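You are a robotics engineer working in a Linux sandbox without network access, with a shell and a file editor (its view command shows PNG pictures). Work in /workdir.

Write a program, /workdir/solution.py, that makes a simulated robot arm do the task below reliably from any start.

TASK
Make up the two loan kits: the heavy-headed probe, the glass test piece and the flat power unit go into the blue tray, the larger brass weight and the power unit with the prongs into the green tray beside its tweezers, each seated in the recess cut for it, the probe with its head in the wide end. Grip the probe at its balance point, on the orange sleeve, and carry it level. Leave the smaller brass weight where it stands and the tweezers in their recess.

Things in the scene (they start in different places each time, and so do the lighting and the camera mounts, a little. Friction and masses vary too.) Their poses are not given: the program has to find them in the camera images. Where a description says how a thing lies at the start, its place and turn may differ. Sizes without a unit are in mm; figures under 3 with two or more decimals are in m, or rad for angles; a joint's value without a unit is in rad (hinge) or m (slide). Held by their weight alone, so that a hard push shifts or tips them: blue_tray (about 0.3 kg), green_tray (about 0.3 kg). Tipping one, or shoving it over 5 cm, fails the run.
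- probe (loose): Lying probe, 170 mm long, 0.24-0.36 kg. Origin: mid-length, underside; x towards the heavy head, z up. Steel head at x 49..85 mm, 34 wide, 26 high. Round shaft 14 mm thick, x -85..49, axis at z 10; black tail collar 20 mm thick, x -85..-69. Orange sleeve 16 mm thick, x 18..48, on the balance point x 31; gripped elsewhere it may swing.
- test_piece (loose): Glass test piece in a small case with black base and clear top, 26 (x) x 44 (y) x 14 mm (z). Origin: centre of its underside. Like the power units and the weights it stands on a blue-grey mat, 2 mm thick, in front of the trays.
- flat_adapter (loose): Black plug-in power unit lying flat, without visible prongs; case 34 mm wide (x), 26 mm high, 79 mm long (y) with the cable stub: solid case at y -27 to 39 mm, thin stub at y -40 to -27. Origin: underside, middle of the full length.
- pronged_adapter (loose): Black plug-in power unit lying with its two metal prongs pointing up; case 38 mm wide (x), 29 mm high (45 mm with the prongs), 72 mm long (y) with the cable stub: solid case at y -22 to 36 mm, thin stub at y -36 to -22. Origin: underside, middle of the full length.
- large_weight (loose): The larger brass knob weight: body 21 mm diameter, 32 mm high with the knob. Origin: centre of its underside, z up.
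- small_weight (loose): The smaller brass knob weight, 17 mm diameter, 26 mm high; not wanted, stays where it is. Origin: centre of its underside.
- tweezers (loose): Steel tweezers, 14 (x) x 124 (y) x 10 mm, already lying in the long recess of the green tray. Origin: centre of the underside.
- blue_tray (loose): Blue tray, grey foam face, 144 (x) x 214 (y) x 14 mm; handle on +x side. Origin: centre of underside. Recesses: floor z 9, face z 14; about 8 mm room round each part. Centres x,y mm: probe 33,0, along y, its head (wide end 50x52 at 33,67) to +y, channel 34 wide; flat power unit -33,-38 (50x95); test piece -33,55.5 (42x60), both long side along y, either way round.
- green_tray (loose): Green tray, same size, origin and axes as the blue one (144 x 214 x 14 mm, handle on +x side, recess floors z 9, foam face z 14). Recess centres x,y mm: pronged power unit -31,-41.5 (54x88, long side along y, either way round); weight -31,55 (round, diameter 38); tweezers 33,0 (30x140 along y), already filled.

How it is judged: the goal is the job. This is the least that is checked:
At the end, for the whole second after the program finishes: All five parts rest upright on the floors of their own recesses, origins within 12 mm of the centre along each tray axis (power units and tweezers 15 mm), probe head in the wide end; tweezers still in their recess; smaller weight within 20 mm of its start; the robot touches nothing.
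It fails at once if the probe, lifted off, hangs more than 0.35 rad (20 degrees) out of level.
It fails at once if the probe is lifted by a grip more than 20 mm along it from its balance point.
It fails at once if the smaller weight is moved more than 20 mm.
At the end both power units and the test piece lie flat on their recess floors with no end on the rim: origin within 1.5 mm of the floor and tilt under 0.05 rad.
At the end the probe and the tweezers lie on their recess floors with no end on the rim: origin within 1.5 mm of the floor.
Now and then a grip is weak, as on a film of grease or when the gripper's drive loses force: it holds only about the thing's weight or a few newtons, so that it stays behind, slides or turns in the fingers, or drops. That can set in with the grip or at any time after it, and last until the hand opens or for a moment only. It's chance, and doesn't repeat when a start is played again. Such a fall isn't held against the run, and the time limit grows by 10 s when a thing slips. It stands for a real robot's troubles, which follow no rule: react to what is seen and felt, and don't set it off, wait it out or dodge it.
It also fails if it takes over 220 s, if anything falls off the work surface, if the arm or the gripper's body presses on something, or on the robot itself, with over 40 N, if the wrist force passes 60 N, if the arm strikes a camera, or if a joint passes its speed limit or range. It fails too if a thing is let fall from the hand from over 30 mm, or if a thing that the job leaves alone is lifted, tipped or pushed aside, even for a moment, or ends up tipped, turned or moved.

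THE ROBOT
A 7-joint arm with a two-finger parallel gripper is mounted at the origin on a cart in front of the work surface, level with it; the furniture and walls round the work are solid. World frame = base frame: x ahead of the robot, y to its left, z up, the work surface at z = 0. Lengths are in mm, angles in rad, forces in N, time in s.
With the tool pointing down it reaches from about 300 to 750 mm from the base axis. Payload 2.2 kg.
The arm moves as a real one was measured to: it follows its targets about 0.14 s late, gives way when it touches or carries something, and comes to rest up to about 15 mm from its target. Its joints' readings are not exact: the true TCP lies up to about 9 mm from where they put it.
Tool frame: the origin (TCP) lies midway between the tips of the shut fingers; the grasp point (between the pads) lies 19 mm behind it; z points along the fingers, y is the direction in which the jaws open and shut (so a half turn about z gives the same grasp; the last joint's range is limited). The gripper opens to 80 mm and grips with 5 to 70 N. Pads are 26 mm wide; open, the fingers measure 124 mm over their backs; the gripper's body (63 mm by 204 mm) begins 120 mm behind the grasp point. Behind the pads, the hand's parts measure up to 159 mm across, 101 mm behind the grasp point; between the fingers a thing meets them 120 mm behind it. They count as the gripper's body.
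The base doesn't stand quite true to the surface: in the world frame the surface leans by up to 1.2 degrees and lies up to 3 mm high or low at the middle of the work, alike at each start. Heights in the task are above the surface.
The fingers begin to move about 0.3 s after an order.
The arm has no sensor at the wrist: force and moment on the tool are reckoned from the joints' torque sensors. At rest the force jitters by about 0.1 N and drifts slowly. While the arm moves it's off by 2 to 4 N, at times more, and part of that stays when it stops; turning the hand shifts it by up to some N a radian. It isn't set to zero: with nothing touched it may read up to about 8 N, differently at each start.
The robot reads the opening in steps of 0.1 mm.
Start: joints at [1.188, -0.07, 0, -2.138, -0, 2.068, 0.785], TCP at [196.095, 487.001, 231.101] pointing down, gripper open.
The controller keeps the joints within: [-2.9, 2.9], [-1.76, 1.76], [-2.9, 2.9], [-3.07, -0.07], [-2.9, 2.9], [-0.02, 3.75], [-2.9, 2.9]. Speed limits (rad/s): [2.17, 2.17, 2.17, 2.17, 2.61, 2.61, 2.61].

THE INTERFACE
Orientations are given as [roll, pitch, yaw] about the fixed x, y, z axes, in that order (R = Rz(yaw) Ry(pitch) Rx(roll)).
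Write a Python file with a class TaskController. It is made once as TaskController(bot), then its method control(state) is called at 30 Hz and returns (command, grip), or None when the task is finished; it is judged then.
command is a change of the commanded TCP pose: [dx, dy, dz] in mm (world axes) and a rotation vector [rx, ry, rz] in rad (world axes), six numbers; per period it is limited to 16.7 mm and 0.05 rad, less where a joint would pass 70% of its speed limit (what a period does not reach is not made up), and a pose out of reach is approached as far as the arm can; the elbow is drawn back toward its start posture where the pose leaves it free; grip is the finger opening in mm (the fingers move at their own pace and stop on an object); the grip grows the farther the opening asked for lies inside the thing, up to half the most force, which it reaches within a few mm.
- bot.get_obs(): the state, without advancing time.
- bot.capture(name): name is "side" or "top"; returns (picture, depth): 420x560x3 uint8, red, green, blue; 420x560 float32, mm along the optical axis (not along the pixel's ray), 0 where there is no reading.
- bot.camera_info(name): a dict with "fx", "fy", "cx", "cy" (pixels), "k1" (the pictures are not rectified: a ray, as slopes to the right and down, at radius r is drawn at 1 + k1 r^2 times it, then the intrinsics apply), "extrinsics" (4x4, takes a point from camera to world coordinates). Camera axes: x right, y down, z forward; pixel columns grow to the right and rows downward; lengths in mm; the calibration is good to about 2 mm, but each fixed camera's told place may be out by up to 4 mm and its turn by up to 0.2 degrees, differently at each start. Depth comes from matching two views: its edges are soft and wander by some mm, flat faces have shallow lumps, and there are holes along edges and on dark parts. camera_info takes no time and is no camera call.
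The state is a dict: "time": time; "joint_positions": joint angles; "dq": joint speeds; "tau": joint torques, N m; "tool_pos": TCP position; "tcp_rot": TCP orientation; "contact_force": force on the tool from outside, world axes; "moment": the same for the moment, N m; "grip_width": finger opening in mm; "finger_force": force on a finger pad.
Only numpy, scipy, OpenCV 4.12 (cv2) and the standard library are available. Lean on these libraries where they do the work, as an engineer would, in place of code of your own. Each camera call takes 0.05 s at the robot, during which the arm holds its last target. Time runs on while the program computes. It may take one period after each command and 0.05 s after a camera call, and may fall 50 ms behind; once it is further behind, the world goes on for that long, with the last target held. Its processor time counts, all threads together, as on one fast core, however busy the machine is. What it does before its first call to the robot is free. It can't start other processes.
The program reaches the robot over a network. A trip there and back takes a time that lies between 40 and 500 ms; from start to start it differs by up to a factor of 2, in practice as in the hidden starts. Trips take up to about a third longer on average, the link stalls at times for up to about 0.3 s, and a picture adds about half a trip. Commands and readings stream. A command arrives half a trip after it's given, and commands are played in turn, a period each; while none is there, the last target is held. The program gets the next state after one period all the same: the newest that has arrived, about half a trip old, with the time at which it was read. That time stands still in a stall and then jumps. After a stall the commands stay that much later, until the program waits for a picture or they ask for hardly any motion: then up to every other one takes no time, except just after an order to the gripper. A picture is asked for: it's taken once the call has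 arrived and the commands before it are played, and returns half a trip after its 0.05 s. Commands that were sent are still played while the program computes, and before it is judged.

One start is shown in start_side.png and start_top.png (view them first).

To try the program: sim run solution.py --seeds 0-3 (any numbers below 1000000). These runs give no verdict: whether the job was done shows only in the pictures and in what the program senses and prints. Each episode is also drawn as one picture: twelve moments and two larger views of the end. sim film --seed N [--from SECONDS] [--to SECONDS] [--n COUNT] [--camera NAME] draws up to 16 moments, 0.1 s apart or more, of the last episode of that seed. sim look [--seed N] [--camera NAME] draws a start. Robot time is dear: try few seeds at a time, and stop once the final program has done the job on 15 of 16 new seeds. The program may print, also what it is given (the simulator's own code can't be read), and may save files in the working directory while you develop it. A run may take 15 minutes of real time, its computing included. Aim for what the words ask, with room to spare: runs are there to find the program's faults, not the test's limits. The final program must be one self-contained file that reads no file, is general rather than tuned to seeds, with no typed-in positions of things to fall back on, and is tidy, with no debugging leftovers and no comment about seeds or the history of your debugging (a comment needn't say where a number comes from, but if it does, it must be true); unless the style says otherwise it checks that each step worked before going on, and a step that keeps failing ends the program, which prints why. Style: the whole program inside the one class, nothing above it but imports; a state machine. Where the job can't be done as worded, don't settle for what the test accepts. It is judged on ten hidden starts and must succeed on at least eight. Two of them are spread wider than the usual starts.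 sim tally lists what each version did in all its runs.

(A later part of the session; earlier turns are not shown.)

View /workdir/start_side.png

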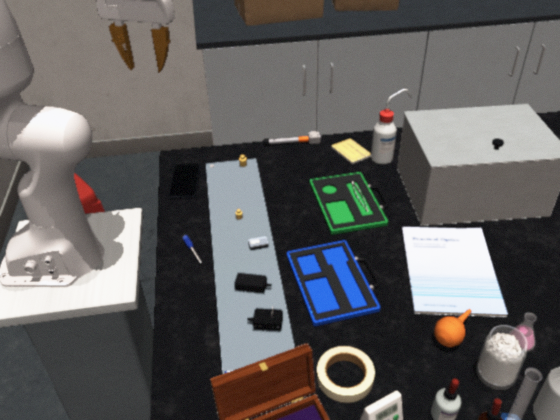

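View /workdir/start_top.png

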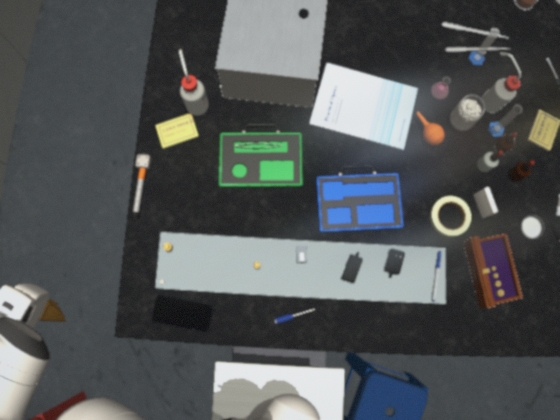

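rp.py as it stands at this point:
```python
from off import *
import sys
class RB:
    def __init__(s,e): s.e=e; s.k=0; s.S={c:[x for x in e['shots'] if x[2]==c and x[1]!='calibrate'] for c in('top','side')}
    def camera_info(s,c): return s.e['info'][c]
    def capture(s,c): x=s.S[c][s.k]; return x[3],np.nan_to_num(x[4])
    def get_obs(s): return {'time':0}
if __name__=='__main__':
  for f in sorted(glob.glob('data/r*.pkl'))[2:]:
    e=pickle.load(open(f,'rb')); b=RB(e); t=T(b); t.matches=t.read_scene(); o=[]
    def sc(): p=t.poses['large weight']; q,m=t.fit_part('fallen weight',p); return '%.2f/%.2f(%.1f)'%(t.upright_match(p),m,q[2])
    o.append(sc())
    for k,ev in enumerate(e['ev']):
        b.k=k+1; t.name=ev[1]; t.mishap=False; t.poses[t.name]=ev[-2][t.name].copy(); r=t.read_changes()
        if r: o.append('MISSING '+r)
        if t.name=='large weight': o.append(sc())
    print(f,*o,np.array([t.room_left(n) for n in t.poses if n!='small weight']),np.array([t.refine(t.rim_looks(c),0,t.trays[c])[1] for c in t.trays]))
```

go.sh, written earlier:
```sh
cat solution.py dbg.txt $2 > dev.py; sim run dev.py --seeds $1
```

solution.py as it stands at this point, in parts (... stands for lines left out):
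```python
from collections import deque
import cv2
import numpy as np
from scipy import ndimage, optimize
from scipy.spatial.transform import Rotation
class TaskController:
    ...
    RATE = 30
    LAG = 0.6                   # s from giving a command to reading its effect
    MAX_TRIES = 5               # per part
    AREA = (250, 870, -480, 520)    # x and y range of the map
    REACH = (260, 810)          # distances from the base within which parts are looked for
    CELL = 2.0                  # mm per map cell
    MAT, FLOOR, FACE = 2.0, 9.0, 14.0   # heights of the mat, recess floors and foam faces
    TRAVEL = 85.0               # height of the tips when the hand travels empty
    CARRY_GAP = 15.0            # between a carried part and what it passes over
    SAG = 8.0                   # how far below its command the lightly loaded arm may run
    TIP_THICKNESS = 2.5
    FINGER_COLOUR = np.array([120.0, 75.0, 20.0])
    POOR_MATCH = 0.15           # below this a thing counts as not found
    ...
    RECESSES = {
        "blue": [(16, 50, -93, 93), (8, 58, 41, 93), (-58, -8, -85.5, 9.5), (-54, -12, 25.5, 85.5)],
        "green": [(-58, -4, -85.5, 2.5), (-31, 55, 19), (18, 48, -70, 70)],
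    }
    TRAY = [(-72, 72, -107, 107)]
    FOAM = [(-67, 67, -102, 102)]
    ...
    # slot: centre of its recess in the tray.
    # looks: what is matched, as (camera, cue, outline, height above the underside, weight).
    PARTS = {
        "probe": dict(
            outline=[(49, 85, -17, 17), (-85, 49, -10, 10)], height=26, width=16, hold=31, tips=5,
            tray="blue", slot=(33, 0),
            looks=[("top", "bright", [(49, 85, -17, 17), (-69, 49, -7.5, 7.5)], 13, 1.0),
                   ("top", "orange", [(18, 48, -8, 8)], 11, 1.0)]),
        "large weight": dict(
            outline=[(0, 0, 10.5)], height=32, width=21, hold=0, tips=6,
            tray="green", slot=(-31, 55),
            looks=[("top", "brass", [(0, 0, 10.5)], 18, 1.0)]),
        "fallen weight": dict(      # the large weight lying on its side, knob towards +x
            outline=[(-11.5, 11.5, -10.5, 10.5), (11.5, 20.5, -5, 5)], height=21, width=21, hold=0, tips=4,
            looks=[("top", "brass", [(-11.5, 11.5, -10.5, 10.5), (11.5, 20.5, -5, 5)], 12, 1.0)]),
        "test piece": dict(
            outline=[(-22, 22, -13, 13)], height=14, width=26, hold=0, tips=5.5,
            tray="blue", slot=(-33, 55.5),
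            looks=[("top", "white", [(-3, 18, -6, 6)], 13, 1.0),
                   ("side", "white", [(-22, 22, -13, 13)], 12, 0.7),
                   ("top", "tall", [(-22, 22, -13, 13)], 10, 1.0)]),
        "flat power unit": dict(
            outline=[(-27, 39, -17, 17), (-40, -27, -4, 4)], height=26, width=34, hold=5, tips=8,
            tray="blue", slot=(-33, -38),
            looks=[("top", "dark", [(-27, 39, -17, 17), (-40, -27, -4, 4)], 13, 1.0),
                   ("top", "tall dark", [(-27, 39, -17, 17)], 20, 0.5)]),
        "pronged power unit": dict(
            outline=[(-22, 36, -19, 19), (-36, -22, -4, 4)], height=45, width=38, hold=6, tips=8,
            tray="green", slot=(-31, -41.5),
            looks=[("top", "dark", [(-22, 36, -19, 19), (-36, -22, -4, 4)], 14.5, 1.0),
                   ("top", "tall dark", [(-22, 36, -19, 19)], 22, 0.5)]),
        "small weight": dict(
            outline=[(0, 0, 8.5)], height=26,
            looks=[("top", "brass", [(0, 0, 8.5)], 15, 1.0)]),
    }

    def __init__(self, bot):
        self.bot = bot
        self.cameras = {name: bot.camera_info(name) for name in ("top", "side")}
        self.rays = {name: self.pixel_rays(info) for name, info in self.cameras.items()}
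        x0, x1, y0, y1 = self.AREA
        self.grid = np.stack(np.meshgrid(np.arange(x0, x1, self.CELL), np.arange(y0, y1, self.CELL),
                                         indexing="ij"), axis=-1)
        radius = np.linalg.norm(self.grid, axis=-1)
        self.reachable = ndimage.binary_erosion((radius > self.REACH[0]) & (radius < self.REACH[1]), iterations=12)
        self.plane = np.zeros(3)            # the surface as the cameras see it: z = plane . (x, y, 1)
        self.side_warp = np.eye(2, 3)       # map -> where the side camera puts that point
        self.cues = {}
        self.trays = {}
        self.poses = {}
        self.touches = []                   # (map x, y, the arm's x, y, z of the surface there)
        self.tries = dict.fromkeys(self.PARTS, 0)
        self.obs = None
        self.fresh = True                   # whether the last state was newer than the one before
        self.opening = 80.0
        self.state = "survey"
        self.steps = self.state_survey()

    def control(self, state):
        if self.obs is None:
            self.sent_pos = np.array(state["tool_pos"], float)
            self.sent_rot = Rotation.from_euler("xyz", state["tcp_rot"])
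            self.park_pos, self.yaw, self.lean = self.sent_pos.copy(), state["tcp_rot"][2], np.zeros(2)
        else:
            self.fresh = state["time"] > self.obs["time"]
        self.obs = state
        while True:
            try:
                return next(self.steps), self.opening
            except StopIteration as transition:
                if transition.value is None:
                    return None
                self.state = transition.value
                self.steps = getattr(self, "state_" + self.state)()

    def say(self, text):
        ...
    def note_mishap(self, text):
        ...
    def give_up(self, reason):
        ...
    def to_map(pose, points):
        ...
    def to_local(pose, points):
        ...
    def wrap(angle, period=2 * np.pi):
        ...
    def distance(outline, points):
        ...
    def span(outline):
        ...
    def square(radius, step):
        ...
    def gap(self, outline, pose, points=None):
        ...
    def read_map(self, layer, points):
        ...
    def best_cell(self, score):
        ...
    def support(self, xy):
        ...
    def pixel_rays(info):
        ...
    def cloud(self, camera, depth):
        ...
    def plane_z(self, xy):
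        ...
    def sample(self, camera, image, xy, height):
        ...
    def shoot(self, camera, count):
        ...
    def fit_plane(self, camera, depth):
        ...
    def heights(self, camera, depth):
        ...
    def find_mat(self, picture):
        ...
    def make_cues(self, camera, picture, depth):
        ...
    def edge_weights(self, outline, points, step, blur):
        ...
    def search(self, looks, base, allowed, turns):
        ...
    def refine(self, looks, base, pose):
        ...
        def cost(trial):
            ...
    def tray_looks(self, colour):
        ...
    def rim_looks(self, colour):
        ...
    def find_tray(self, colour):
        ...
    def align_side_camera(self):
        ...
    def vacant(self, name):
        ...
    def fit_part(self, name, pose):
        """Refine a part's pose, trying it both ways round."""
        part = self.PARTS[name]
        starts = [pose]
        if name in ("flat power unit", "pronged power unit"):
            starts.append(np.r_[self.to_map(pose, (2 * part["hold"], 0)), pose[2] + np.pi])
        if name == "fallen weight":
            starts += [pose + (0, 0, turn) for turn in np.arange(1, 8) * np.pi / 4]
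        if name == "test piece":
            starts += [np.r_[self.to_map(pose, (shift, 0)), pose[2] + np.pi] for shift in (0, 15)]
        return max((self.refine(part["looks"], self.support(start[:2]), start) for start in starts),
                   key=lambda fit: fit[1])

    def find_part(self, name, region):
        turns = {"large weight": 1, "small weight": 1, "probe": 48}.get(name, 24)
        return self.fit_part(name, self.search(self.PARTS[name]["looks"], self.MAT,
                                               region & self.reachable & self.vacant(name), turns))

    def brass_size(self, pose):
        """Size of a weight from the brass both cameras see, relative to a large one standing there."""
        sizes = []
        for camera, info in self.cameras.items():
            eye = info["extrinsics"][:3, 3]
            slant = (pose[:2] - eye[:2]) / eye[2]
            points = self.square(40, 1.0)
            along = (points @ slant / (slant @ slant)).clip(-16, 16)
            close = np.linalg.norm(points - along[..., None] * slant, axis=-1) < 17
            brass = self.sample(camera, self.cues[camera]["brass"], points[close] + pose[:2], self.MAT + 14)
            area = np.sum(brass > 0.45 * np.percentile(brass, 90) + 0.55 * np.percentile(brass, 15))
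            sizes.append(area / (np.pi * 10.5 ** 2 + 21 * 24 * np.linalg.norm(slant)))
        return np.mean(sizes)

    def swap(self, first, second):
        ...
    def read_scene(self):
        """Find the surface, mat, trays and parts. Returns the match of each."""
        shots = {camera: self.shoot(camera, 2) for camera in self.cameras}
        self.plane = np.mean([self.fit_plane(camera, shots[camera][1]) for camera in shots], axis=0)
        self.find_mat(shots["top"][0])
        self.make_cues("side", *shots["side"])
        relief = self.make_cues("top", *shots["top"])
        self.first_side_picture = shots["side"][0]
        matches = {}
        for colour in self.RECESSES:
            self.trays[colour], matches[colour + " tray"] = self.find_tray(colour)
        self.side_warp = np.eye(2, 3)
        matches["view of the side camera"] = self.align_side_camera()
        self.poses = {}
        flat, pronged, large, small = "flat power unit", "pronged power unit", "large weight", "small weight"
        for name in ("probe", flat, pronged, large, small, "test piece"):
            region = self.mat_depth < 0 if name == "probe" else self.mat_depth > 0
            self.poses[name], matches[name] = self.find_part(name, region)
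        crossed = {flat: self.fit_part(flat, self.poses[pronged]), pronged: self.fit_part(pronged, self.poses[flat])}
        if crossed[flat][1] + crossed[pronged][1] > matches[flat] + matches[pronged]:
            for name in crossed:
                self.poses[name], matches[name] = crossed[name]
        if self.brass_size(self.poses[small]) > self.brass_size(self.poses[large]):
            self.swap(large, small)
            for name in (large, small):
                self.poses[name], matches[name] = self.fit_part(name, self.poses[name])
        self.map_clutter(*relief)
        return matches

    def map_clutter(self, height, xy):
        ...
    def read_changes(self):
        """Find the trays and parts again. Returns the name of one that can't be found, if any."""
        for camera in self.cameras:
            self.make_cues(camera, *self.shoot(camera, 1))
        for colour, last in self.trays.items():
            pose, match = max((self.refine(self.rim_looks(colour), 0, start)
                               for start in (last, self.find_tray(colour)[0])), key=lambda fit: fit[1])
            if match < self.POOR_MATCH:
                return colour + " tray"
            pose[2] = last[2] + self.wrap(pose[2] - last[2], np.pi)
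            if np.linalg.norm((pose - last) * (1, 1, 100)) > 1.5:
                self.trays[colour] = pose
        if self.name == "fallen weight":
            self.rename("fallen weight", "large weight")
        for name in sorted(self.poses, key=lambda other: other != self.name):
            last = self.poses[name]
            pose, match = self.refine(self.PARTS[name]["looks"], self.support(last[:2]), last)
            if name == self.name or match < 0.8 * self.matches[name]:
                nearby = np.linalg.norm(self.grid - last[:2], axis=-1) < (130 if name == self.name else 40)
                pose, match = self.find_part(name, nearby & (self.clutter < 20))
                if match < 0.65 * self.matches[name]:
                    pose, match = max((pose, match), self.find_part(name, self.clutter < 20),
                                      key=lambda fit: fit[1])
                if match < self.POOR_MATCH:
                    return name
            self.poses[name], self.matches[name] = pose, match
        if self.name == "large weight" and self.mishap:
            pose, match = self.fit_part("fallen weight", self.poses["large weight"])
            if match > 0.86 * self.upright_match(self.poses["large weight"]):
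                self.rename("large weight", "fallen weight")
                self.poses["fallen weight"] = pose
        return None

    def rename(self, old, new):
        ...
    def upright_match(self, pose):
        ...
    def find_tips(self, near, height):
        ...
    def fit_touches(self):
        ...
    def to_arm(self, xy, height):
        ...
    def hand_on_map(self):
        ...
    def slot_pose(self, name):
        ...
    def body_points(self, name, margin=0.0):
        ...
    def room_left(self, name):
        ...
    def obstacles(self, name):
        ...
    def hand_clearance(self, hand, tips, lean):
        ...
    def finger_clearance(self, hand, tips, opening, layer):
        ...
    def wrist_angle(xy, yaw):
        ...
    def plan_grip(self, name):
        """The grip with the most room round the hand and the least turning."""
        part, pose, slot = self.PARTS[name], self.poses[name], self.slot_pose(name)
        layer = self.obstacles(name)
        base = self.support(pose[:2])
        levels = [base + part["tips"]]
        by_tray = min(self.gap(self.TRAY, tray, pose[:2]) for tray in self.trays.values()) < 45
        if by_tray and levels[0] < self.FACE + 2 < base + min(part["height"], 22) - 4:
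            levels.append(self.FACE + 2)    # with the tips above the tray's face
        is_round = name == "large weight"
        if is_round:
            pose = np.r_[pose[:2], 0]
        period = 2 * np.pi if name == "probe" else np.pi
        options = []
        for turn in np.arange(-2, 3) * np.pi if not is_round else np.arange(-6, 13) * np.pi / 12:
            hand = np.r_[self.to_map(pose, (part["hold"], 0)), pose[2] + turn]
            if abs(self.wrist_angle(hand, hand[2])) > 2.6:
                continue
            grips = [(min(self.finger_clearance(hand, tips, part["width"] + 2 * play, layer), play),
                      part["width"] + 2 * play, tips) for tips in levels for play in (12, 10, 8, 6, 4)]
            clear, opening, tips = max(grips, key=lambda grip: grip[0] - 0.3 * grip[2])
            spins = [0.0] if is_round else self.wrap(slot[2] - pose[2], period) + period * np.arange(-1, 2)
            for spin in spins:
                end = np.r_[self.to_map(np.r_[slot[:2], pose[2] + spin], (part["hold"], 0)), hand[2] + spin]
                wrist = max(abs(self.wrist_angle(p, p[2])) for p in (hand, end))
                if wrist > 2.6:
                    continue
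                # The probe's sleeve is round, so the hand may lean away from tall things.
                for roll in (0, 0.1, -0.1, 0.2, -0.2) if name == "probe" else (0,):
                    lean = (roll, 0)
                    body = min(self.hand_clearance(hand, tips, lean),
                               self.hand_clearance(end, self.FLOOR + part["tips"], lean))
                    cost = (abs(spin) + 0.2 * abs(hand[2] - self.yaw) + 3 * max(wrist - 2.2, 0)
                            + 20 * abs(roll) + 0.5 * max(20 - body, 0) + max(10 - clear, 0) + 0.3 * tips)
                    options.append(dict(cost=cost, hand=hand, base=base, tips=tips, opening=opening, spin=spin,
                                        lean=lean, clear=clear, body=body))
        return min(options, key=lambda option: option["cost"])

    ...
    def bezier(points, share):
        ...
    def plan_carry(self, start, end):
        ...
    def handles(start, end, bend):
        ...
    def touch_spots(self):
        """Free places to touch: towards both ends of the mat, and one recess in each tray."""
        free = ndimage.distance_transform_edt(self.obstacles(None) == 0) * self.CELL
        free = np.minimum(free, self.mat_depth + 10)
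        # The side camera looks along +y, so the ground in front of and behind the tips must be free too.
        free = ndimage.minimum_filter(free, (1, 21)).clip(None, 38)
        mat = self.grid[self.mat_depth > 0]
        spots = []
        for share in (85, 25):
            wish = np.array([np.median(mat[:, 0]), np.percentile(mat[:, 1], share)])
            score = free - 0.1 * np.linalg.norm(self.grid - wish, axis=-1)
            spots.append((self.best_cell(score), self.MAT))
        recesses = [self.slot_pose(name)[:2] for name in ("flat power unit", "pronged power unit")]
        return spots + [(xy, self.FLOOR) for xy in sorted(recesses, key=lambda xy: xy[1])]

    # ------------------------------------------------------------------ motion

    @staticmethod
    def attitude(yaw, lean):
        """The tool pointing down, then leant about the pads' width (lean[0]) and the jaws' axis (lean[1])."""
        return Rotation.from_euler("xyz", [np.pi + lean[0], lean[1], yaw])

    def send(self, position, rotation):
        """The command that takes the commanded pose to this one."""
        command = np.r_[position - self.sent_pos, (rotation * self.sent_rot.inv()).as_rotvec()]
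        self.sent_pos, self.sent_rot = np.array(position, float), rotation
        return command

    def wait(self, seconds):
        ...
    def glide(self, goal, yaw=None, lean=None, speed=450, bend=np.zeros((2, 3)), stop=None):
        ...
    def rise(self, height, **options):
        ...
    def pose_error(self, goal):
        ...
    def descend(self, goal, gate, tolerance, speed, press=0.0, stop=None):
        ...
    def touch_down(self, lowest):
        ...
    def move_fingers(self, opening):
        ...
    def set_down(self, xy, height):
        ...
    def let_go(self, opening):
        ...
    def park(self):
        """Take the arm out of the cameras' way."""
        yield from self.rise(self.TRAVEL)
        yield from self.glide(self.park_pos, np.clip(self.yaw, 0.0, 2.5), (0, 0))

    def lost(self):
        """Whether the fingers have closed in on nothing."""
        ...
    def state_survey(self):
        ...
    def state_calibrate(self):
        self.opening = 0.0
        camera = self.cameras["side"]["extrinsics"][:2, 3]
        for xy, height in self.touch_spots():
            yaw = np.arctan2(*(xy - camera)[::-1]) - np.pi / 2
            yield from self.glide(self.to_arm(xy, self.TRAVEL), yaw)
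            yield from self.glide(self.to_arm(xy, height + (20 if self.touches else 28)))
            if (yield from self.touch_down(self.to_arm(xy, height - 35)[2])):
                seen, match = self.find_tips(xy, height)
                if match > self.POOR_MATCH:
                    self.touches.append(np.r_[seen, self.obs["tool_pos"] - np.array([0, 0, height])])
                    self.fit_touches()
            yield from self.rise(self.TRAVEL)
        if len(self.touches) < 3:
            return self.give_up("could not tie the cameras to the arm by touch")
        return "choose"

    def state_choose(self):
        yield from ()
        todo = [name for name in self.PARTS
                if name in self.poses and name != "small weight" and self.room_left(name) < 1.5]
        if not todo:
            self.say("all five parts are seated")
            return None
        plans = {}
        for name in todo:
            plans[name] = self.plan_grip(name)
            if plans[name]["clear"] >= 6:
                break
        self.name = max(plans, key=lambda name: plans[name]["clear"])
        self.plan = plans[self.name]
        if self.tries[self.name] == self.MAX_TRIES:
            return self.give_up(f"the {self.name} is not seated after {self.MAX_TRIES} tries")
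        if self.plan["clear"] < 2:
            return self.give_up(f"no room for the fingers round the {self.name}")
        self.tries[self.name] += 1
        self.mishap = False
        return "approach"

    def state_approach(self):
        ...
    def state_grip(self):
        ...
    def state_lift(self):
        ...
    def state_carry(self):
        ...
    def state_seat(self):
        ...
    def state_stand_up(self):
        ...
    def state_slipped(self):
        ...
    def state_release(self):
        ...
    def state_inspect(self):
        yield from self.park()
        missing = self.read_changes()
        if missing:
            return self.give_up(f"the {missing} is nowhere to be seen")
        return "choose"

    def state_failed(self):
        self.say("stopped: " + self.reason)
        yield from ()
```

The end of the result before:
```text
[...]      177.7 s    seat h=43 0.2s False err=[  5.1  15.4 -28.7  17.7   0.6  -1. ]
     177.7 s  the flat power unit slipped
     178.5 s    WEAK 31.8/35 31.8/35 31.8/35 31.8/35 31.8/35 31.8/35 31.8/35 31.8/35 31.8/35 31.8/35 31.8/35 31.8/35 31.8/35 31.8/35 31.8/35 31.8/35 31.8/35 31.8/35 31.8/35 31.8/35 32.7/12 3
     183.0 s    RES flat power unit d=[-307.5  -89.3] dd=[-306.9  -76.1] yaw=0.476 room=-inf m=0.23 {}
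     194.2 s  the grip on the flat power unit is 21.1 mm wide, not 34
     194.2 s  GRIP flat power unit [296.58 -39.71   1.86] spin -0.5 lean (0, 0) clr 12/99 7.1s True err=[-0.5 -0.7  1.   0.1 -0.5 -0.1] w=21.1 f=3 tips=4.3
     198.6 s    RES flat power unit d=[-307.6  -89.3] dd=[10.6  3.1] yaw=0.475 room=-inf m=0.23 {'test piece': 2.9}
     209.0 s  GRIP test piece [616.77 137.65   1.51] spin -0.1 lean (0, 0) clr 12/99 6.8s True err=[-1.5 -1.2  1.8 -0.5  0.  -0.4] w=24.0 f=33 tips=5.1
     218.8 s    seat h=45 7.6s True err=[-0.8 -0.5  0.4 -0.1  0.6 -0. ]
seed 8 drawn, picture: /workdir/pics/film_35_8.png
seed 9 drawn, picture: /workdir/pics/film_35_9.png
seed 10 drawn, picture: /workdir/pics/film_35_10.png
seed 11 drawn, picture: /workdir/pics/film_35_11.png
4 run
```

```bash
cd /workdir; ls -t data | head -5; cat > js.py <<'E'
import pickle,sys,numpy as np
L=np.array([2.17]*4+[2.61]*3)
for t in sys.argv[1:]:
    e=pickle.load(open('data/r%s.pkl'%t,'rb')); last=-9
    for st,p,s,g,n,yaw in e['log']:
        r=np.abs(st['dq'])/L
        if r.max()>.55 and st['time']>last+.4: last=st['time']; print(t,round(last,1),s,n,r.argmax()+1,r.max().round(2),st['joint_positions'].round(2))
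E
python3 js.py 20095223 20095238; sim film --seed 11 --from 74 --to 96 --n 16 --camera side; sim film --seed 11 --from 176.5 --to 183 --n 4 --camera top
```

View /workdir/pics/film_35_11.png

```text
r20095223.pkl
r20095238.pkl
r20095299.pkl
r19517946.pkl
r19511310.pkl
20095223 92.6 inspect fallen weight 7 0.56 [-0.32 -0.41  0.42 -2.73  0.82  2.14 -1.28]
20095223 93.0 inspect fallen weight 7 0.58 [-0.01 -0.68  0.77 -2.69  0.8   2.15 -0.6 ]
20095238 13.8 calibrate None 4 0.56 [-0.3   0.13 -0.15 -2.24  0.02  2.4   0.47]
picture: /workdir/pics/part_3_11.png
picture: /workdir/pics/part_4_11.png
```

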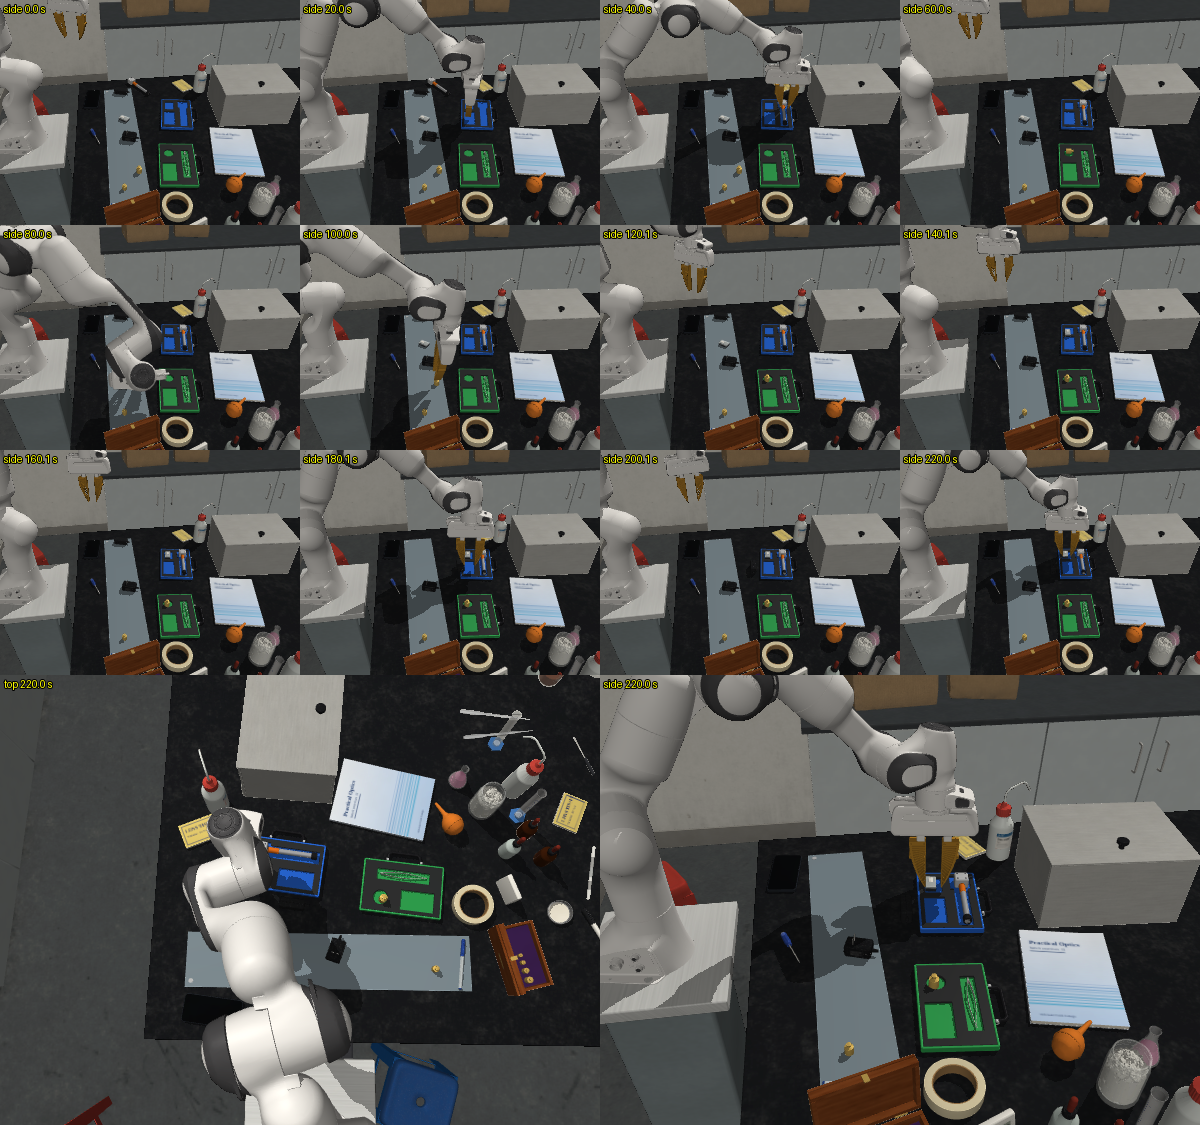

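```bash
cd /workdir; python3 - <<'E'
s=open('solution.py').read()
def rep(a,b,n=1):
    global s
    assert s.count(a)==n,(a,s.count(a)); s=s.replace(a,b)
def between(a,b,new):
    global s
    i=s.index(a); j=s.index(b,i); s=s[:i]+new+s[j:]
between("    def find_part(self","    def brass_size",'''    def find_part(self, name, region):
        """Pose and match of a part in the region; the match is 0 if it can't be there."""
        region = region & self.reachable & self.vacant(name)
        if name in self.POWER_UNITS:        # black on the black bench shows only by its height
            tall = self.sample("top", self.cues["top"]["tall dark"], self.grid, 24)
            region &= ndimage.uniform_filter(tall, 11) > 0.4
        if not region.any():
            return np.zeros(3), 0.0
        turns = {"large weight": 1, "small weight": 1, "probe": 48}.get(name, 24)
        return self.fit_part(name, self.search(self.PARTS[name]["looks"], self.MAT, region, turns))

''')
rep('if name in ("flat power unit", "pronged power unit"):\n            starts','if name in self.POWER_UNITS:\n            starts')
rep('for name in ("flat power unit", "pronged power unit")]','for name in self.POWER_UNITS]')
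rep('''flat, pronged, large, small = "flat power unit", "pronged power unit", "large weight", "small weight"''','''(flat, pronged), large, small = self.POWER_UNITS, "large weight", "small weight"''')
rep('''    def __init__(self, bot):''','''    POWER_UNITS = ("flat power unit", "pronged power unit")

    def __init__(self, bot):''')
rep("    }\n\n    POWER_UNITS","    }\n    POWER_UNITS")
rep('''                if match < self.POOR_MATCH:
                    return name''','''                if match < self.POOR_MATCH * (0.4 if name in self.POWER_UNITS else 1):
                    return name''')
rep("self.make_cues(camera, *self.shoot(camera, 1))","self.make_cues(camera, *self.shoot(camera, 2 if self.mishap else 1))")
rep('''                   ("top", "orange", [(18, 48, -8, 8)], 11, 1.0)]),''','''                   ("top", "orange", [(18, 48, -8, 8)], 11, 1.0),
                   ("top", "dark", [(-85, -69, -10, 10)], 11, 0.2),
                   ("top", "tall", [(49, 85, -17, 17), (-85, 49, -8, 8)], 16, 0.5)]),''')
rep("    SAG = 8.0 ","    WRIST_RANGE = 2.78          # what is used of the last joint's range\n    SAG = 8.0 ")
rep("if abs(self.wrist_angle(hand, hand[2])) > 2.6:","if abs(self.wrist_angle(hand, hand[2])) > self.WRIST_RANGE:")
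rep('''                if wrist > 2.6:
                    continue
''','''                # Where the wrist can't turn all the way, the part is laid down askew and taken again.
                short = max(wrist - self.WRIST_RANGE, 0)
                spin += short * np.sign(self.wrist_angle(end, end[2]))
''')
rep("+ 3 * max(wrist - 2.2, 0)\n","+ 3 * max(wrist - 2.3, 0) + 10 * (short > 0) + 30 * short\n")
rep('''        yield from self.rise(self.TRAVEL)
        yield from self.glide(self.park_pos, np.clip(self.yaw, 0.0, 2.5), (0, 0))
''','''        yield from self.rise(self.TRAVEL)
        if self.lean.any():
            yield from self.glide(self.sent_pos, lean=(0, 0))
        yield from self.glide(self.park_pos, np.clip(self.yaw, 0.0, 2.5))
''')
rep('''            return self.give_up(f"the {missing} is nowhere to be seen")
''','''            return self.give_up(f"the {missing} is nowhere to be seen")
        yield from self.wait(0.1)
        error = self.pose_error(self.sent_pos)
        if np.abs(error[:3]).max() > 18 or np.abs(error[3:]).max() > 5:
            self.adopt_reading()            # the controller has cut a command short
''')
rep('''            self.sent_pos = np.array(state["tool_pos"], float)
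            self.sent_rot = Rotation.from_euler("xyz", state["tcp_rot"])
            self.park_pos, self.yaw, self.lean = self.sent_pos.copy(), state["tcp_rot"][2], np.zeros(2)
        else:
            self.fresh = state["time"] > self.obs["time"]
        self.obs = state
''','''            self.obs = state
            self.adopt_reading()
            self.park_pos, self.yaw, self.lean = self.sent_pos, state["tcp_rot"][2], np.zeros(2)
        self.fresh = state["time"] > self.obs["time"]
        self.obs = state
''')
rep('''    def send(self''','''    def adopt_reading(self):
        """Take the arm's present pose to be the commanded one."""
        self.sent_pos = np.array(self.obs["tool_pos"], float)
        self.sent_rot = Rotation.from_euler("xyz", self.obs["tcp_rot"])

    def send(self''')
rep('''        plans = {}
        for name in todo:''','''        plans = {}
        for name in sorted(todo, key=lambda other: other != self.name):''')
rep('''        self.obs = None
''','''        self.name = None                    # the part being handled
        self.mishap = False                 # whether something went amiss with it
        self.obs = None
''')
open('solution.py','w').write(s)
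d=open('dbg.txt').read()
d=d.replace("if r is None:\n","if r is None or st['time']>218 and not getattr(s,'sv',0):\n            s.sv=1\n")
d=d.replace("for l in L[::8]))","for l in L[::8] if abs(l['grip_width']-L[0]['grip_width'])>.3 or l['finger_force']<25)[:70])")
open('dbg.txt','w').write(d)
t=open('drop.txt').read()
t=t.replace("s.drops={n:s.rng.uniform(.3,.9) for n in ['large weight']+[str(x) for x in s.rng.choice(['probe','test piece','flat power unit','pronged power unit'],2,replace=False)]}","s.drops={n:s.rng.uniform(.25,.65) for n in ['probe','test piece',str(s.rng.choice(['flat power unit','pronged power unit']))]}")
open('drop.txt','w').write(t)
E
python3 rp.py | cut -c1-170; bash go.sh 10-13 drop.txt | grep -v -e WEAK -e 'seat h' | cut -c1-170
```

```text
data/r18980143.pkl 0.59/0.42(2.0) 0.65/0.50(6.7) [5.27 6.27 5.67 6.28 3.51] [0.52 0.48]
data/r18980292.pkl 0.64/0.39(5.8) 0.64/0.46(0.1) [4.14 2.69 -inf 6.25 3.76] [0.48 0.41]
data/r18981495.pkl 0.54/0.35(4.4) 0.56/0.37(4.5) 0.55/0.36(4.2) 0.54/0.35(4.5) 0.53/0.35(4.6) [4.43 5.17 5.31 -inf 4.36] [0.45 0.4 ]
data/r19325434.pkl 0.55/0.35(4.4) 0.52/0.50(2.7) 0.52/0.50(2.6) 0.53/0.50(2.5) 0.54/0.51(2.1) [ 3.4 -inf -inf -inf -inf] [0.45 0.4 ]
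data/r19326802.pkl 0.57/0.33(2.7) 0.58/0.34(5.2) 0.48/0.35(3.5) [5.57 5.46 -inf -inf 4.72] [0.4  0.42]
data/r19327287.pkl 0.64/0.38(2.4) 0.66/0.46(5.7) [5.97 6.48 4.6  7.25 4.23] [0.5  0.43]
data/r19327332.pkl 0.56/0.36(2.0) 0.55/0.39(3.0) [5.18 4.71 -inf -inf 4.95] [0.45 0.42]
data/r19511310.pkl 0.55/0.32(2.3) 0.59/0.40(2.8) [5.26 5.76 6.01 8.22 4.49] [0.42 0.38]
data/r19517946.pkl 0.59/0.37(1.7) 0.65/0.44(6.5) [5.48 3.83 5.71 7.44 3.82] [0.51 0.46]
seed 10: ran (192.74 s, 9.6 s of it while the program computed)
  peaks (forces smoothed over 0.04 s; joint_speed as a share of its limit): {'wrist_N': 10.51, 'joint_speed': 0.55}
  printed:
      23.9 s  touch [ 4.8 -5.8 -2.8] m=0.33 [-3.3 -1.1  0.8] m=0.36 [-0.6 -2.1  1.8] m=0.32 [-0.  -0.  -0.1] m=0.28 
      30.2 s  GRIP probe [601.41 288.46   1.47] spin -3.2 lean (0, 0) clr 12/99 3.2s True err=[-0.2 -0.2 -0.   0.2 -0.1  0. ] w=12.9 f=35 tips=4.8
      35.3 s  TESTDROP probe 0.55
      36.4 s  the probe slipped
      42.8 s    RES probe d=[40.8 73.6] dd=[26.5 56.9] yaw=1.176 room=-inf m=0.49 {}
      51.9 s  GRIP probe [613.47 171.23   2.61] spin -1.2 lean (0, 0) clr 12/99 3.1s True err=[-0.5 -0.3 -0.2 -0.1 -0.2 -0.4] w=12.8 f=35 tips=5.2
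      63.6 s    RES probe d=[-2.2  2.9] dd=[-0.7 -0. ] yaw=-0.018 room=2.8 m=0.47 {}
      72.6 s  GRIP large weight [ 431.99 -145.22    1.31] spin 0.0 lean (0, 0) clr 12/99 3.8s True err=[-1.1 -0.5 -1.  -0.3  0.   0.2] w=17.2 f=35 tips=6.3
      83.7 s    RES large weight d=[ 0.7 -0.8] dd=[-1.1 -0.4] yaw=1.533 room=7.5 m=0.58 {}
      90.7 s  GRIP test piece [421.06  94.25   1.64] spin -0.2 lean (0, 0) clr 12/99 3.8s True err=[-0.3  0.2 -0.9  0.3 -0.  -0. ] w=23.4 f=35 tips=5.8
      92.5 s  TESTDROP test piece 0.61
      93.7 s  the test piece slipped
      99.9 s    RES test piece d=[6.6 4.7] dd=[10.5  7.7] yaw=-0.067 room=0.7 m=0.35 {}
     106.2 s  GRIP test piece [548.38 150.66   1.36] spin 0.1 lean (0, 0) clr 6/99 2.9s True err=[ 0.7 -1.4 -0.6 -0.8 -0.3  0.3] w=23.3 f=35 tips=7.7
     115.3 s    RES test piece d=[-2.5  0.3] dd=[-1.4  0.4] yaw=-0.004 room=5.4 m=0.38 {}
     122.2 s  GRIP flat power unit [363.68 215.75   1.99] spin -0.6 lean (0, 0) clr 12/99 3.8s True err=[-0.1 -0.1 -0.9  0.4  0.1 -0.1] w=31.8 f=35 tips=8.3
     124.3 s  TESTDROP flat power unit 0.58
     125.5 s  the flat power unit slipped
     131.9 s    RES flat power unit d=[-56.  21.] dd=[-50.6  21.7] yaw=0.004 room=-inf m=0.29 {}
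     139.1 s  GRIP flat power unit [473.37  79.42   1.43] spin -0.0 lean (0, 0) clr 12/99 3.5s True err=[-0.4 -0.5 -1.  -0.  -0.1  0.2] w=24.2 f=35 tips=16.4
     149.4 s    RES flat power unit d=[-0.2 11.3] dd=[-2.8 11.1] yaw=-0.053 room=-inf m=0.31 {}
     156.2 s  the grip on the flat power unit is 23.9 mm wide, not 34
     156.2 s  GRIP flat power unit [527.54  59.83   1.38] spin 0.1 lean (0, 0) clr 12/99 3.0s True err=[-0.2 -1.6 -0.9 -0.9 -0.2  0.1] w=23.9 f=35 tips=8.9
     161.9 s    RES flat power unit d=[-3.  12.7] dd=[-3.3  1.5] yaw=-0.087 room=-inf m=0.29 {}
     168.6 s  GRIP flat power unit [524.52  61.25   1.34] spin 0.1 lean (0, 0) clr 12/99 2.9s True err=[-0.1 -0.9 -0.9 -0.8 -0.2  0.1] w=24.0 f=35 tips=8.9
     169.7 s  the flat power unit slipped
     178.2 s    RES flat power unit d=[-0.7 14.1] dd=[-2.5  1.4] yaw=-0.113 room=-inf m=0.31 {}
     185.0 s  the grip on the flat power unit is 23.9 mm wide, not 34
     185.0 s  GRIP flat power unit [526.72  62.7    1.32] spin 0.1 lean (0, 0) clr 12/99 2.9s True err=[-0.1 -0.8 -0.9 -0.8 -0.2  0.1] w=23.9 f=35 tips=9.0
     190.7 s    RES flat power unit d=[-3.8 15.4] dd=[-3.2  1.4] yaw=-0.136 room=-inf m=0.29 {}
     191.1 s  stopped: the flat power unit is not seated after 5 tries
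    tag 20884176 tries [2, 1, 0, 2, 5, 0, 0]
seed 11: ran (172.83 s, 10.5 s of it while the program computed)
  peaks (forces smoothed over 0.04 s; joint_speed as a share of its limit): {'wrist_N': 13.93, 'joint_speed': 0.52}
  printed:
      22.2 s  touch [ 9.6 -2.6  0.3] m=0.29 [-3.6 -1.9 -0.1] m=0.39 [-0.4 -1.3  1.6] m=0.36 [ 0.9 -1.6 -0.2] m=0.30 
      29.5 s  GRIP probe [485.86 347.71   2.1 ] spin -0.7 lean (0, 0) clr 12/37 3.5s True err=[-0.2 -0.1 -0.4  0.2 -0.1  0.1] w=12.8 f=35 tips=5.0
      33.5 s  TESTDROP probe 0.31
      34.5 s  the probe slipped
      40.5 s    RES probe d=[-97.2 121.9] dd=[-81.7 104.2] yaw=0.437 room=-inf m=0.51 {}
      47.7 s  the grip on the probe is weak: 12.0 N
      47.7 s  GRIP probe [574.6  217.53   1.82] spin -0.4 lean (0, 0) clr 12/37 3.2s True err=[-0.3 -0.6 -0.3 -0.7 -0.3  0.4] w=13.2 f=12 tips=5.3
      52.6 s    RES probe d=[-96.  122.4] dd=[0.7 0.3] yaw=0.420 room=-inf m=0.51 {}
      59.7 s  GRIP probe [576.35 218.11   1.8 ] spin -0.4 lean (0, 0) clr 12/37 3.2s True err=[-0.1 -1.1 -0.3 -0.8 -0.3  0.5] w=11.6 f=35 tips=5.3
      72.8 s    RES probe d=[2.1 0.3] dd=[ 0.3 -1.2] yaw=-0.000 room=5.0 m=0.50 {}
      81.6 s  GRIP large weight [ 432.4  -245.47    1.31] spin 0.0 lean (0, 0) clr 12/99 3.6s True err=[-1.4 -1.9 -1.  -0.9  0.5  0.5] w=14.7 f=35 tips=6.4
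      92.8 s    RES large weight d=[ 1.6 -1.5] dd=[ 0.8 -1. ] yaw=-1.037 room=6.4 m=0.58 {}
     100.6 s  GRIP test piece [401.74  72.78   2.41] spin -1.0 lean (0, 0) clr 12/97 3.8s True err=[-0.9  0.  -0.9  0.2 -0.1  0. ] w=21.4 f=35 tips=5.9
     102.9 s  TESTDROP test piece 0.65
     103.9 s  the test piece slipped
     109.8 s    RES test piece d=[ -41.7 -575.3] dd=[ -37.6 -572. ] yaw=-0.408 room=-inf m=0.37 {}
     118.1 s  GRIP flat power unit [403.47 283.85   2.8 ] spin -1.4 lean (0, 0) clr 12/99 3.6s True err=[-0.2  0.1 -1.   0.2  0.  -0.4] w=31.3 f=35 tips=8.3
     120.5 s  TESTDROP flat power unit 0.52
     121.6 s  the flat power unit slipped
     127.5 s    RES flat power unit d=[-61.4  59.4] dd=[-57.2  57.7] yaw=0.743 room=-inf m=0.17 {}
     134.3 s  could not get the fingers round the flat power unit
     138.1 s    RES flat power unit d=[-60.4  58.9] dd=[ 1.  -0.4] yaw=0.694 room=-inf m=0.19 {}
     145.4 s  could not get the fingers round the flat power unit
     149.4 s    RES flat power unit d=[-65.1  73. ] dd=[-4.7 14.1] yaw=0.322 room=-inf m=0.18 {}
     156.1 s  could not get the fingers round the flat power unit
     160.1 s    RES flat power unit d=[-68.8  74.3] dd=[-3.7  1.3] yaw=0.573 room=-inf m=0.17 {}
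     166.8 s  could not get the fingers round the flat power unit
     170.8 s    RES flat power unit d=[-64.6  62.8] dd=[  4.1 -11.6] yaw=0.327 room=-inf m=0.20 {}
     171.2 s  stopped: the flat power unit is not seated after 5 tries
    tag 20883904 tries [3, 1, 0, 1, 5, 0, 0]
seed 12: ran (141.36 s, 7.91 s of it while the program computed)
  peaks (forces smoothed over 0.04 s; joint_speed as a share of its limit): {'wrist_N': 13.71, 'joint_speed': 0.5}
  printed:
      22.9 s  touch [ 4.  -7.8  2.2] m=0.30 [-2.6  0.5  0.7] m=0.40 [-1.  -1.8  1.4] m=0.37 [ 0.2  0.6 -0.1] m=0.31 
      28.5 s  GRIP probe [588.27 342.33  -0.76] spin -0.9 lean (0, 0) clr 12/99 3.2s True err=[ 0.   0.5 -0.   0.3 -0.1  0.1] w=12.8 f=35 tips=5.2
      33.2 s  TESTDROP probe 0.51
      34.3 s  the probe slipped
      41.0 s    RES probe d=[  0.7 167. ] dd=[  6.4 132.3] yaw=0.322 room=-inf m=0.45 {}
      48.2 s  GRIP probe [638.54  41.59  -1.38] spin -0.3 lean (0, 0) clr 12/83 2.9s True err=[-0.3  0.2 -0.  -0.5 -0.2  0.3] w=11.4 f=35 tips=15.6
      61.4 s    RES probe d=[1.8 3.6] dd=[2.1 1.7] yaw=-0.016 room=3.9 m=0.43 {}
      70.0 s  GRIP large weight [ 419.51 -129.7     0.  ] spin 0.0 lean (0, 0) clr 12/99 3.8s True err=[-1.2 -0.  -0.9 -0.1 -0.1  0.2] w=14.7 f=35 tips=6.3
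      81.6 s    RES large weight d=[ 1.7 -3.6] dd=[-0.4 -3.1] yaw=-1.400 room=4.6 m=0.60 {}
      89.3 s  GRIP test piece [ 426.44 -229.68    0.33] spin 1.1 lean (0, 0) clr 8/99 3.6s True err=[-1.4 -1.8 -1.  -0.8  0.3  0.4] w=21.6 f=35 tips=5.9
      91.5 s  TESTDROP test piece 0.66
      92.6 s  the test piece slipped
      99.4 s    RES test piece d=[ -64.5 -291. ] dd=[ -58.6 -292.9] yaw=-0.764 room=-inf m=0.35 {}
     106.6 s  GRIP flat power unit [422.6  215.79   1.53] spin -0.1 lean (0, 0) clr 12/99 3.7s True err=[-0.9 -0.2 -0.9  0.  -0.1 -0.2] w=31.3 f=35 tips=8.4
     110.2 s  TESTDROP flat power unit 0.64
     111.3 s  the flat power unit slipped
     118.2 s    RES flat power unit d=[30.4 95. ] dd=[41.9 70.8] yaw=-0.049 room=-inf m=0.24 {}
     127.3 s  GRIP pronged power unit [ 410.04 -311.79    0.46] spin 1.0 lean (0, 0) clr 12/27 4.3s True err=[-2.3  0.3 -0.9 -0.8  0.6  0.4] w=35.6 f=35 tips=8.5
     139.2 s    RES pronged power unit d=[ 0.9 -2.9] dd=[ 0.3 -2.2] yaw=-0.009 room=5.1 m=0.53 {}
     139.7 s  stopped: no room for the fingers round the test piece
    tag 20885533 tries [2, 1, 0, 1, 1, 1, 0]
seed 13: ran (227.92 s, 10.18 s of it while the program computed)
  peaks (forces smoothed over 0.04 s; joint_speed as a share of its limit): {'wrist_N': 14.36, 'joint_speed': 0.52}
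  printed:
      23.6 s  touch [ 3.1 -4.7 -4.3] m=0.31 [-3.4 -1.   0.2] m=0.43 [-0.8 -2.2  1.5] m=0.39 [ 1.1  0.7 -0.5] m=0.33 
      28.9 s  GRIP probe [636.75 257.16   0.25] spin 1.2 lean (0, 0) clr 12/99 3.2s True err=[-0.3  0.   0.1  0.4 -0.  -0. ] w=12.9 f=35 tips=4.8
      33.4 s  TESTDROP probe 0.47
      34.5 s  the probe slipped
      41.2 s    RES probe d=[  3.4 161.3] dd=[  1.6 139.9] yaw=-0.504 room=-inf m=0.47 {}
      48.5 s  GRIP probe [620.2    4.14   0.97] spin 0.5 lean (0, 0) clr 12/98 3.1s True err=[-0.9 -2.  -0.3 -1.3 -0.1  0.5] w=12.8 f=35 tips=5.1
      56.1 s  the probe stopped 3.6 mm above its seat
      62.1 s    RES probe d=[ 0.2 -0.9] dd=[-0.2 -0.7] yaw=-0.008 room=6.4 m=0.46 {}
      69.6 s  GRIP large weight [384.66 186.96   1.57] spin 0.0 lean (0, 0) clr 12/83 3.8s True err=[-0.2 -0.7 -0.9  0.1 -0.  -0.2] w=17.1 f=35 tips=6.3
      81.2 s    RES large weight d=[0.4 2.3] dd=[-0.6  1.1] yaw=-1.058 room=6.2 m=0.56 {}
      88.8 s  the grip on the test piece is weak: 14.5 N
      88.8 s  GRIP test piece [ 419.95 -319.63    1.51] spin -0.0 lean (0, 0) clr 12/80 3.2s True err=[-2.3 -2.1 -1.  -0.9  0.6  0.6] w=23.5 f=14 tips=5.5
      95.2 s    RES test piece d=[-117.5 -198.7] dd=[ 0.1 -0.3] yaw=0.049 room=-inf m=0.44 {}
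     103.1 s  GRIP test piece [ 421.39 -319.98    1.53] spin -0.0 lean (0, 0) clr 12/80 3.4s True err=[-2.1 -1.9 -1.  -0.8  0.5  0.6] w=21.6 f=35 tips=5.9
     105.7 s  TESTDROP test piece 0.36
     106.7 s  the test piece slipped
     113.3 s    RES test piece d=[ -19.9 -104.6] dd=[-14.1 -74.5] yaw=0.010 room=-inf m=0.42 {}
     121.0 s  GRIP test piece [ 518.95 -225.93    1.49] spin -0.0 lean (0, 0) clr 12/99 2.9s True err=[-1.7 -2.2 -0.7 -0.9  0.2  0.8] w=22.3 f=24 tips=7.1
     131.1 s    RES test piece d=[-2.3 -0.8] dd=[-0.6 -0.5] yaw=0.030 room=5.1 m=0.41 {}
     139.7 s  GRIP flat power unit [ 403.54 -207.78    2.53] spin -1.1 lean (0, 0) clr 12/99 3.8s True err=[-1.5 -0.4 -1.  -0.4  0.1  0.3] w=31.3 f=35 tips=8.3
     151.3 s    RES flat power unit d=[2.9 0.7] dd=[0.5 0.9] yaw=0.000 room=5.1 m=0.45 {}
     158.6 s  GRIP pronged power unit [427.32  72.72   2.03] spin -0.7 lean (0, 0) clr 12/94 3.9s True err=[-0.5 -0.5 -1.   0.2 -0.1 -0.2] w=35.5 f=35 tips=8.3
     160.6 s  TESTDROP pronged power unit 0.60
     161.7 s  the pronged power unit slipped
     168.0 s    RES pronged power unit d=[-71.    4.5] dd=[-66.4   5.7] yaw=0.825 room=-inf m=0.15 {}
     175.7 s  GRIP pronged power unit [549.75  31.26   2.2 ] spin -0.8 lean (0, 0) clr 12/92 3.6s True err=[-1.1  1.1 -0.7 -0.7 -0.1 -0.6] w=30.6 f=31 tips=16.5
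     187.0 s    RES pronged power unit d=[18.1 26.5] dd=[15.5 26.5] yaw=-0.303 room=-inf m=0.38 {}
     194.4 s  the grip on the pronged power unit is weak: 1.9 N
     194.4 s  GRIP pronged power unit [639.39  43.14   1.07] spin 0.3 lean (0, 0) clr 12/78 3.5s True err=[-1.3 -0.3 -0.3 -0.6 -0.2 -0.3] w=28.9 f=2 tips=8.1
     200.0 s    RES pronged power unit d=[21.5 26.5] dd=[2.7 0.4] yaw=-0.254 room=-inf m=0.40 {}
     207.2 s  the grip on the pronged power unit is 27.3 mm wide, not 38
     207.2 s  GRIP pronged power unit [643.05  43.03   1.12] spin 0.3 lean (0, 0) clr 12/74 3.4s True err=[-1.3 -0.1 -0.3 -0.5 -0.2 -0.4] w=27.3 f=35 tips=8.1
     212.7 s    RES pronged power unit d=[21.9 27.3] dd=[3.  0.1] yaw=-0.238 room=-inf m=0.42 {'large weight': 2.4, 'green': array([ 3. , -0.6,  0. ])}
    tag 20885187 tries [2, 1, 0, 3, 1, 5, 0]
     220.1 s  the grip on the pronged power unit is 27.4 mm wide, not 38
     220.1 s  GRIP pronged power unit [647.    42.65   1.14] spin 0.2 lean (0, 0) clr 12/71 3.6s True err=[-1.3 -0.1 -0.4 -0.5 -0.2 -0.5] w=27.4 f=35 tips=8.2
     225.8 s    RES pronged power unit d=[21.3 27.7] dd=[ 2.5 -0.4] yaw=-0.218 room=-inf m=0.42 {'large weight': 3.4, 'green': array([ 3.6, -0.7,  0. ])}
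     226.3 s  stopped: the pronged power unit is not seated after 5 tries
    tag 20885187 tries [2, 1, 0, 3, 1, 5, 0]
seed 10 drawn, picture: /workdir/pics/film_39_10.png
seed 11 drawn, picture: /workdir/pics/film_39_11.png
seed 12 drawn, picture: /workdir/pics/film_39_12.png
seed 13 drawn, picture: /workdir/pics/film_39_13.png
4 run
Traceback (most recent call last):
  File "/workdir/rp.py", line 14, in <module>
    b.k=k+1; t.name=ev[1]; t.mishap=False; t.poses[t.name]=ev[-2][t.name].copy(); r=t.read_changes()
                                                                                    ~~~~~~~~~~~~~~^^
  File "/workdir/solution.py", line 491, in read_changes
    self.rename("fallen weight", "large weight")
    ~~~~~~~~~~~^^^^^^^^^^^^^^^^^^^^^^^^^^^^^^^^^
  File "/workdir/solution.py", line 512, in rename
    self.poses[new], self.matches[new], self.name = self.poses.pop(old), self.matches[old], new
                                                                         ~~~~~~~~~~~~^^^^^
KeyError: 'fallen weight'
```

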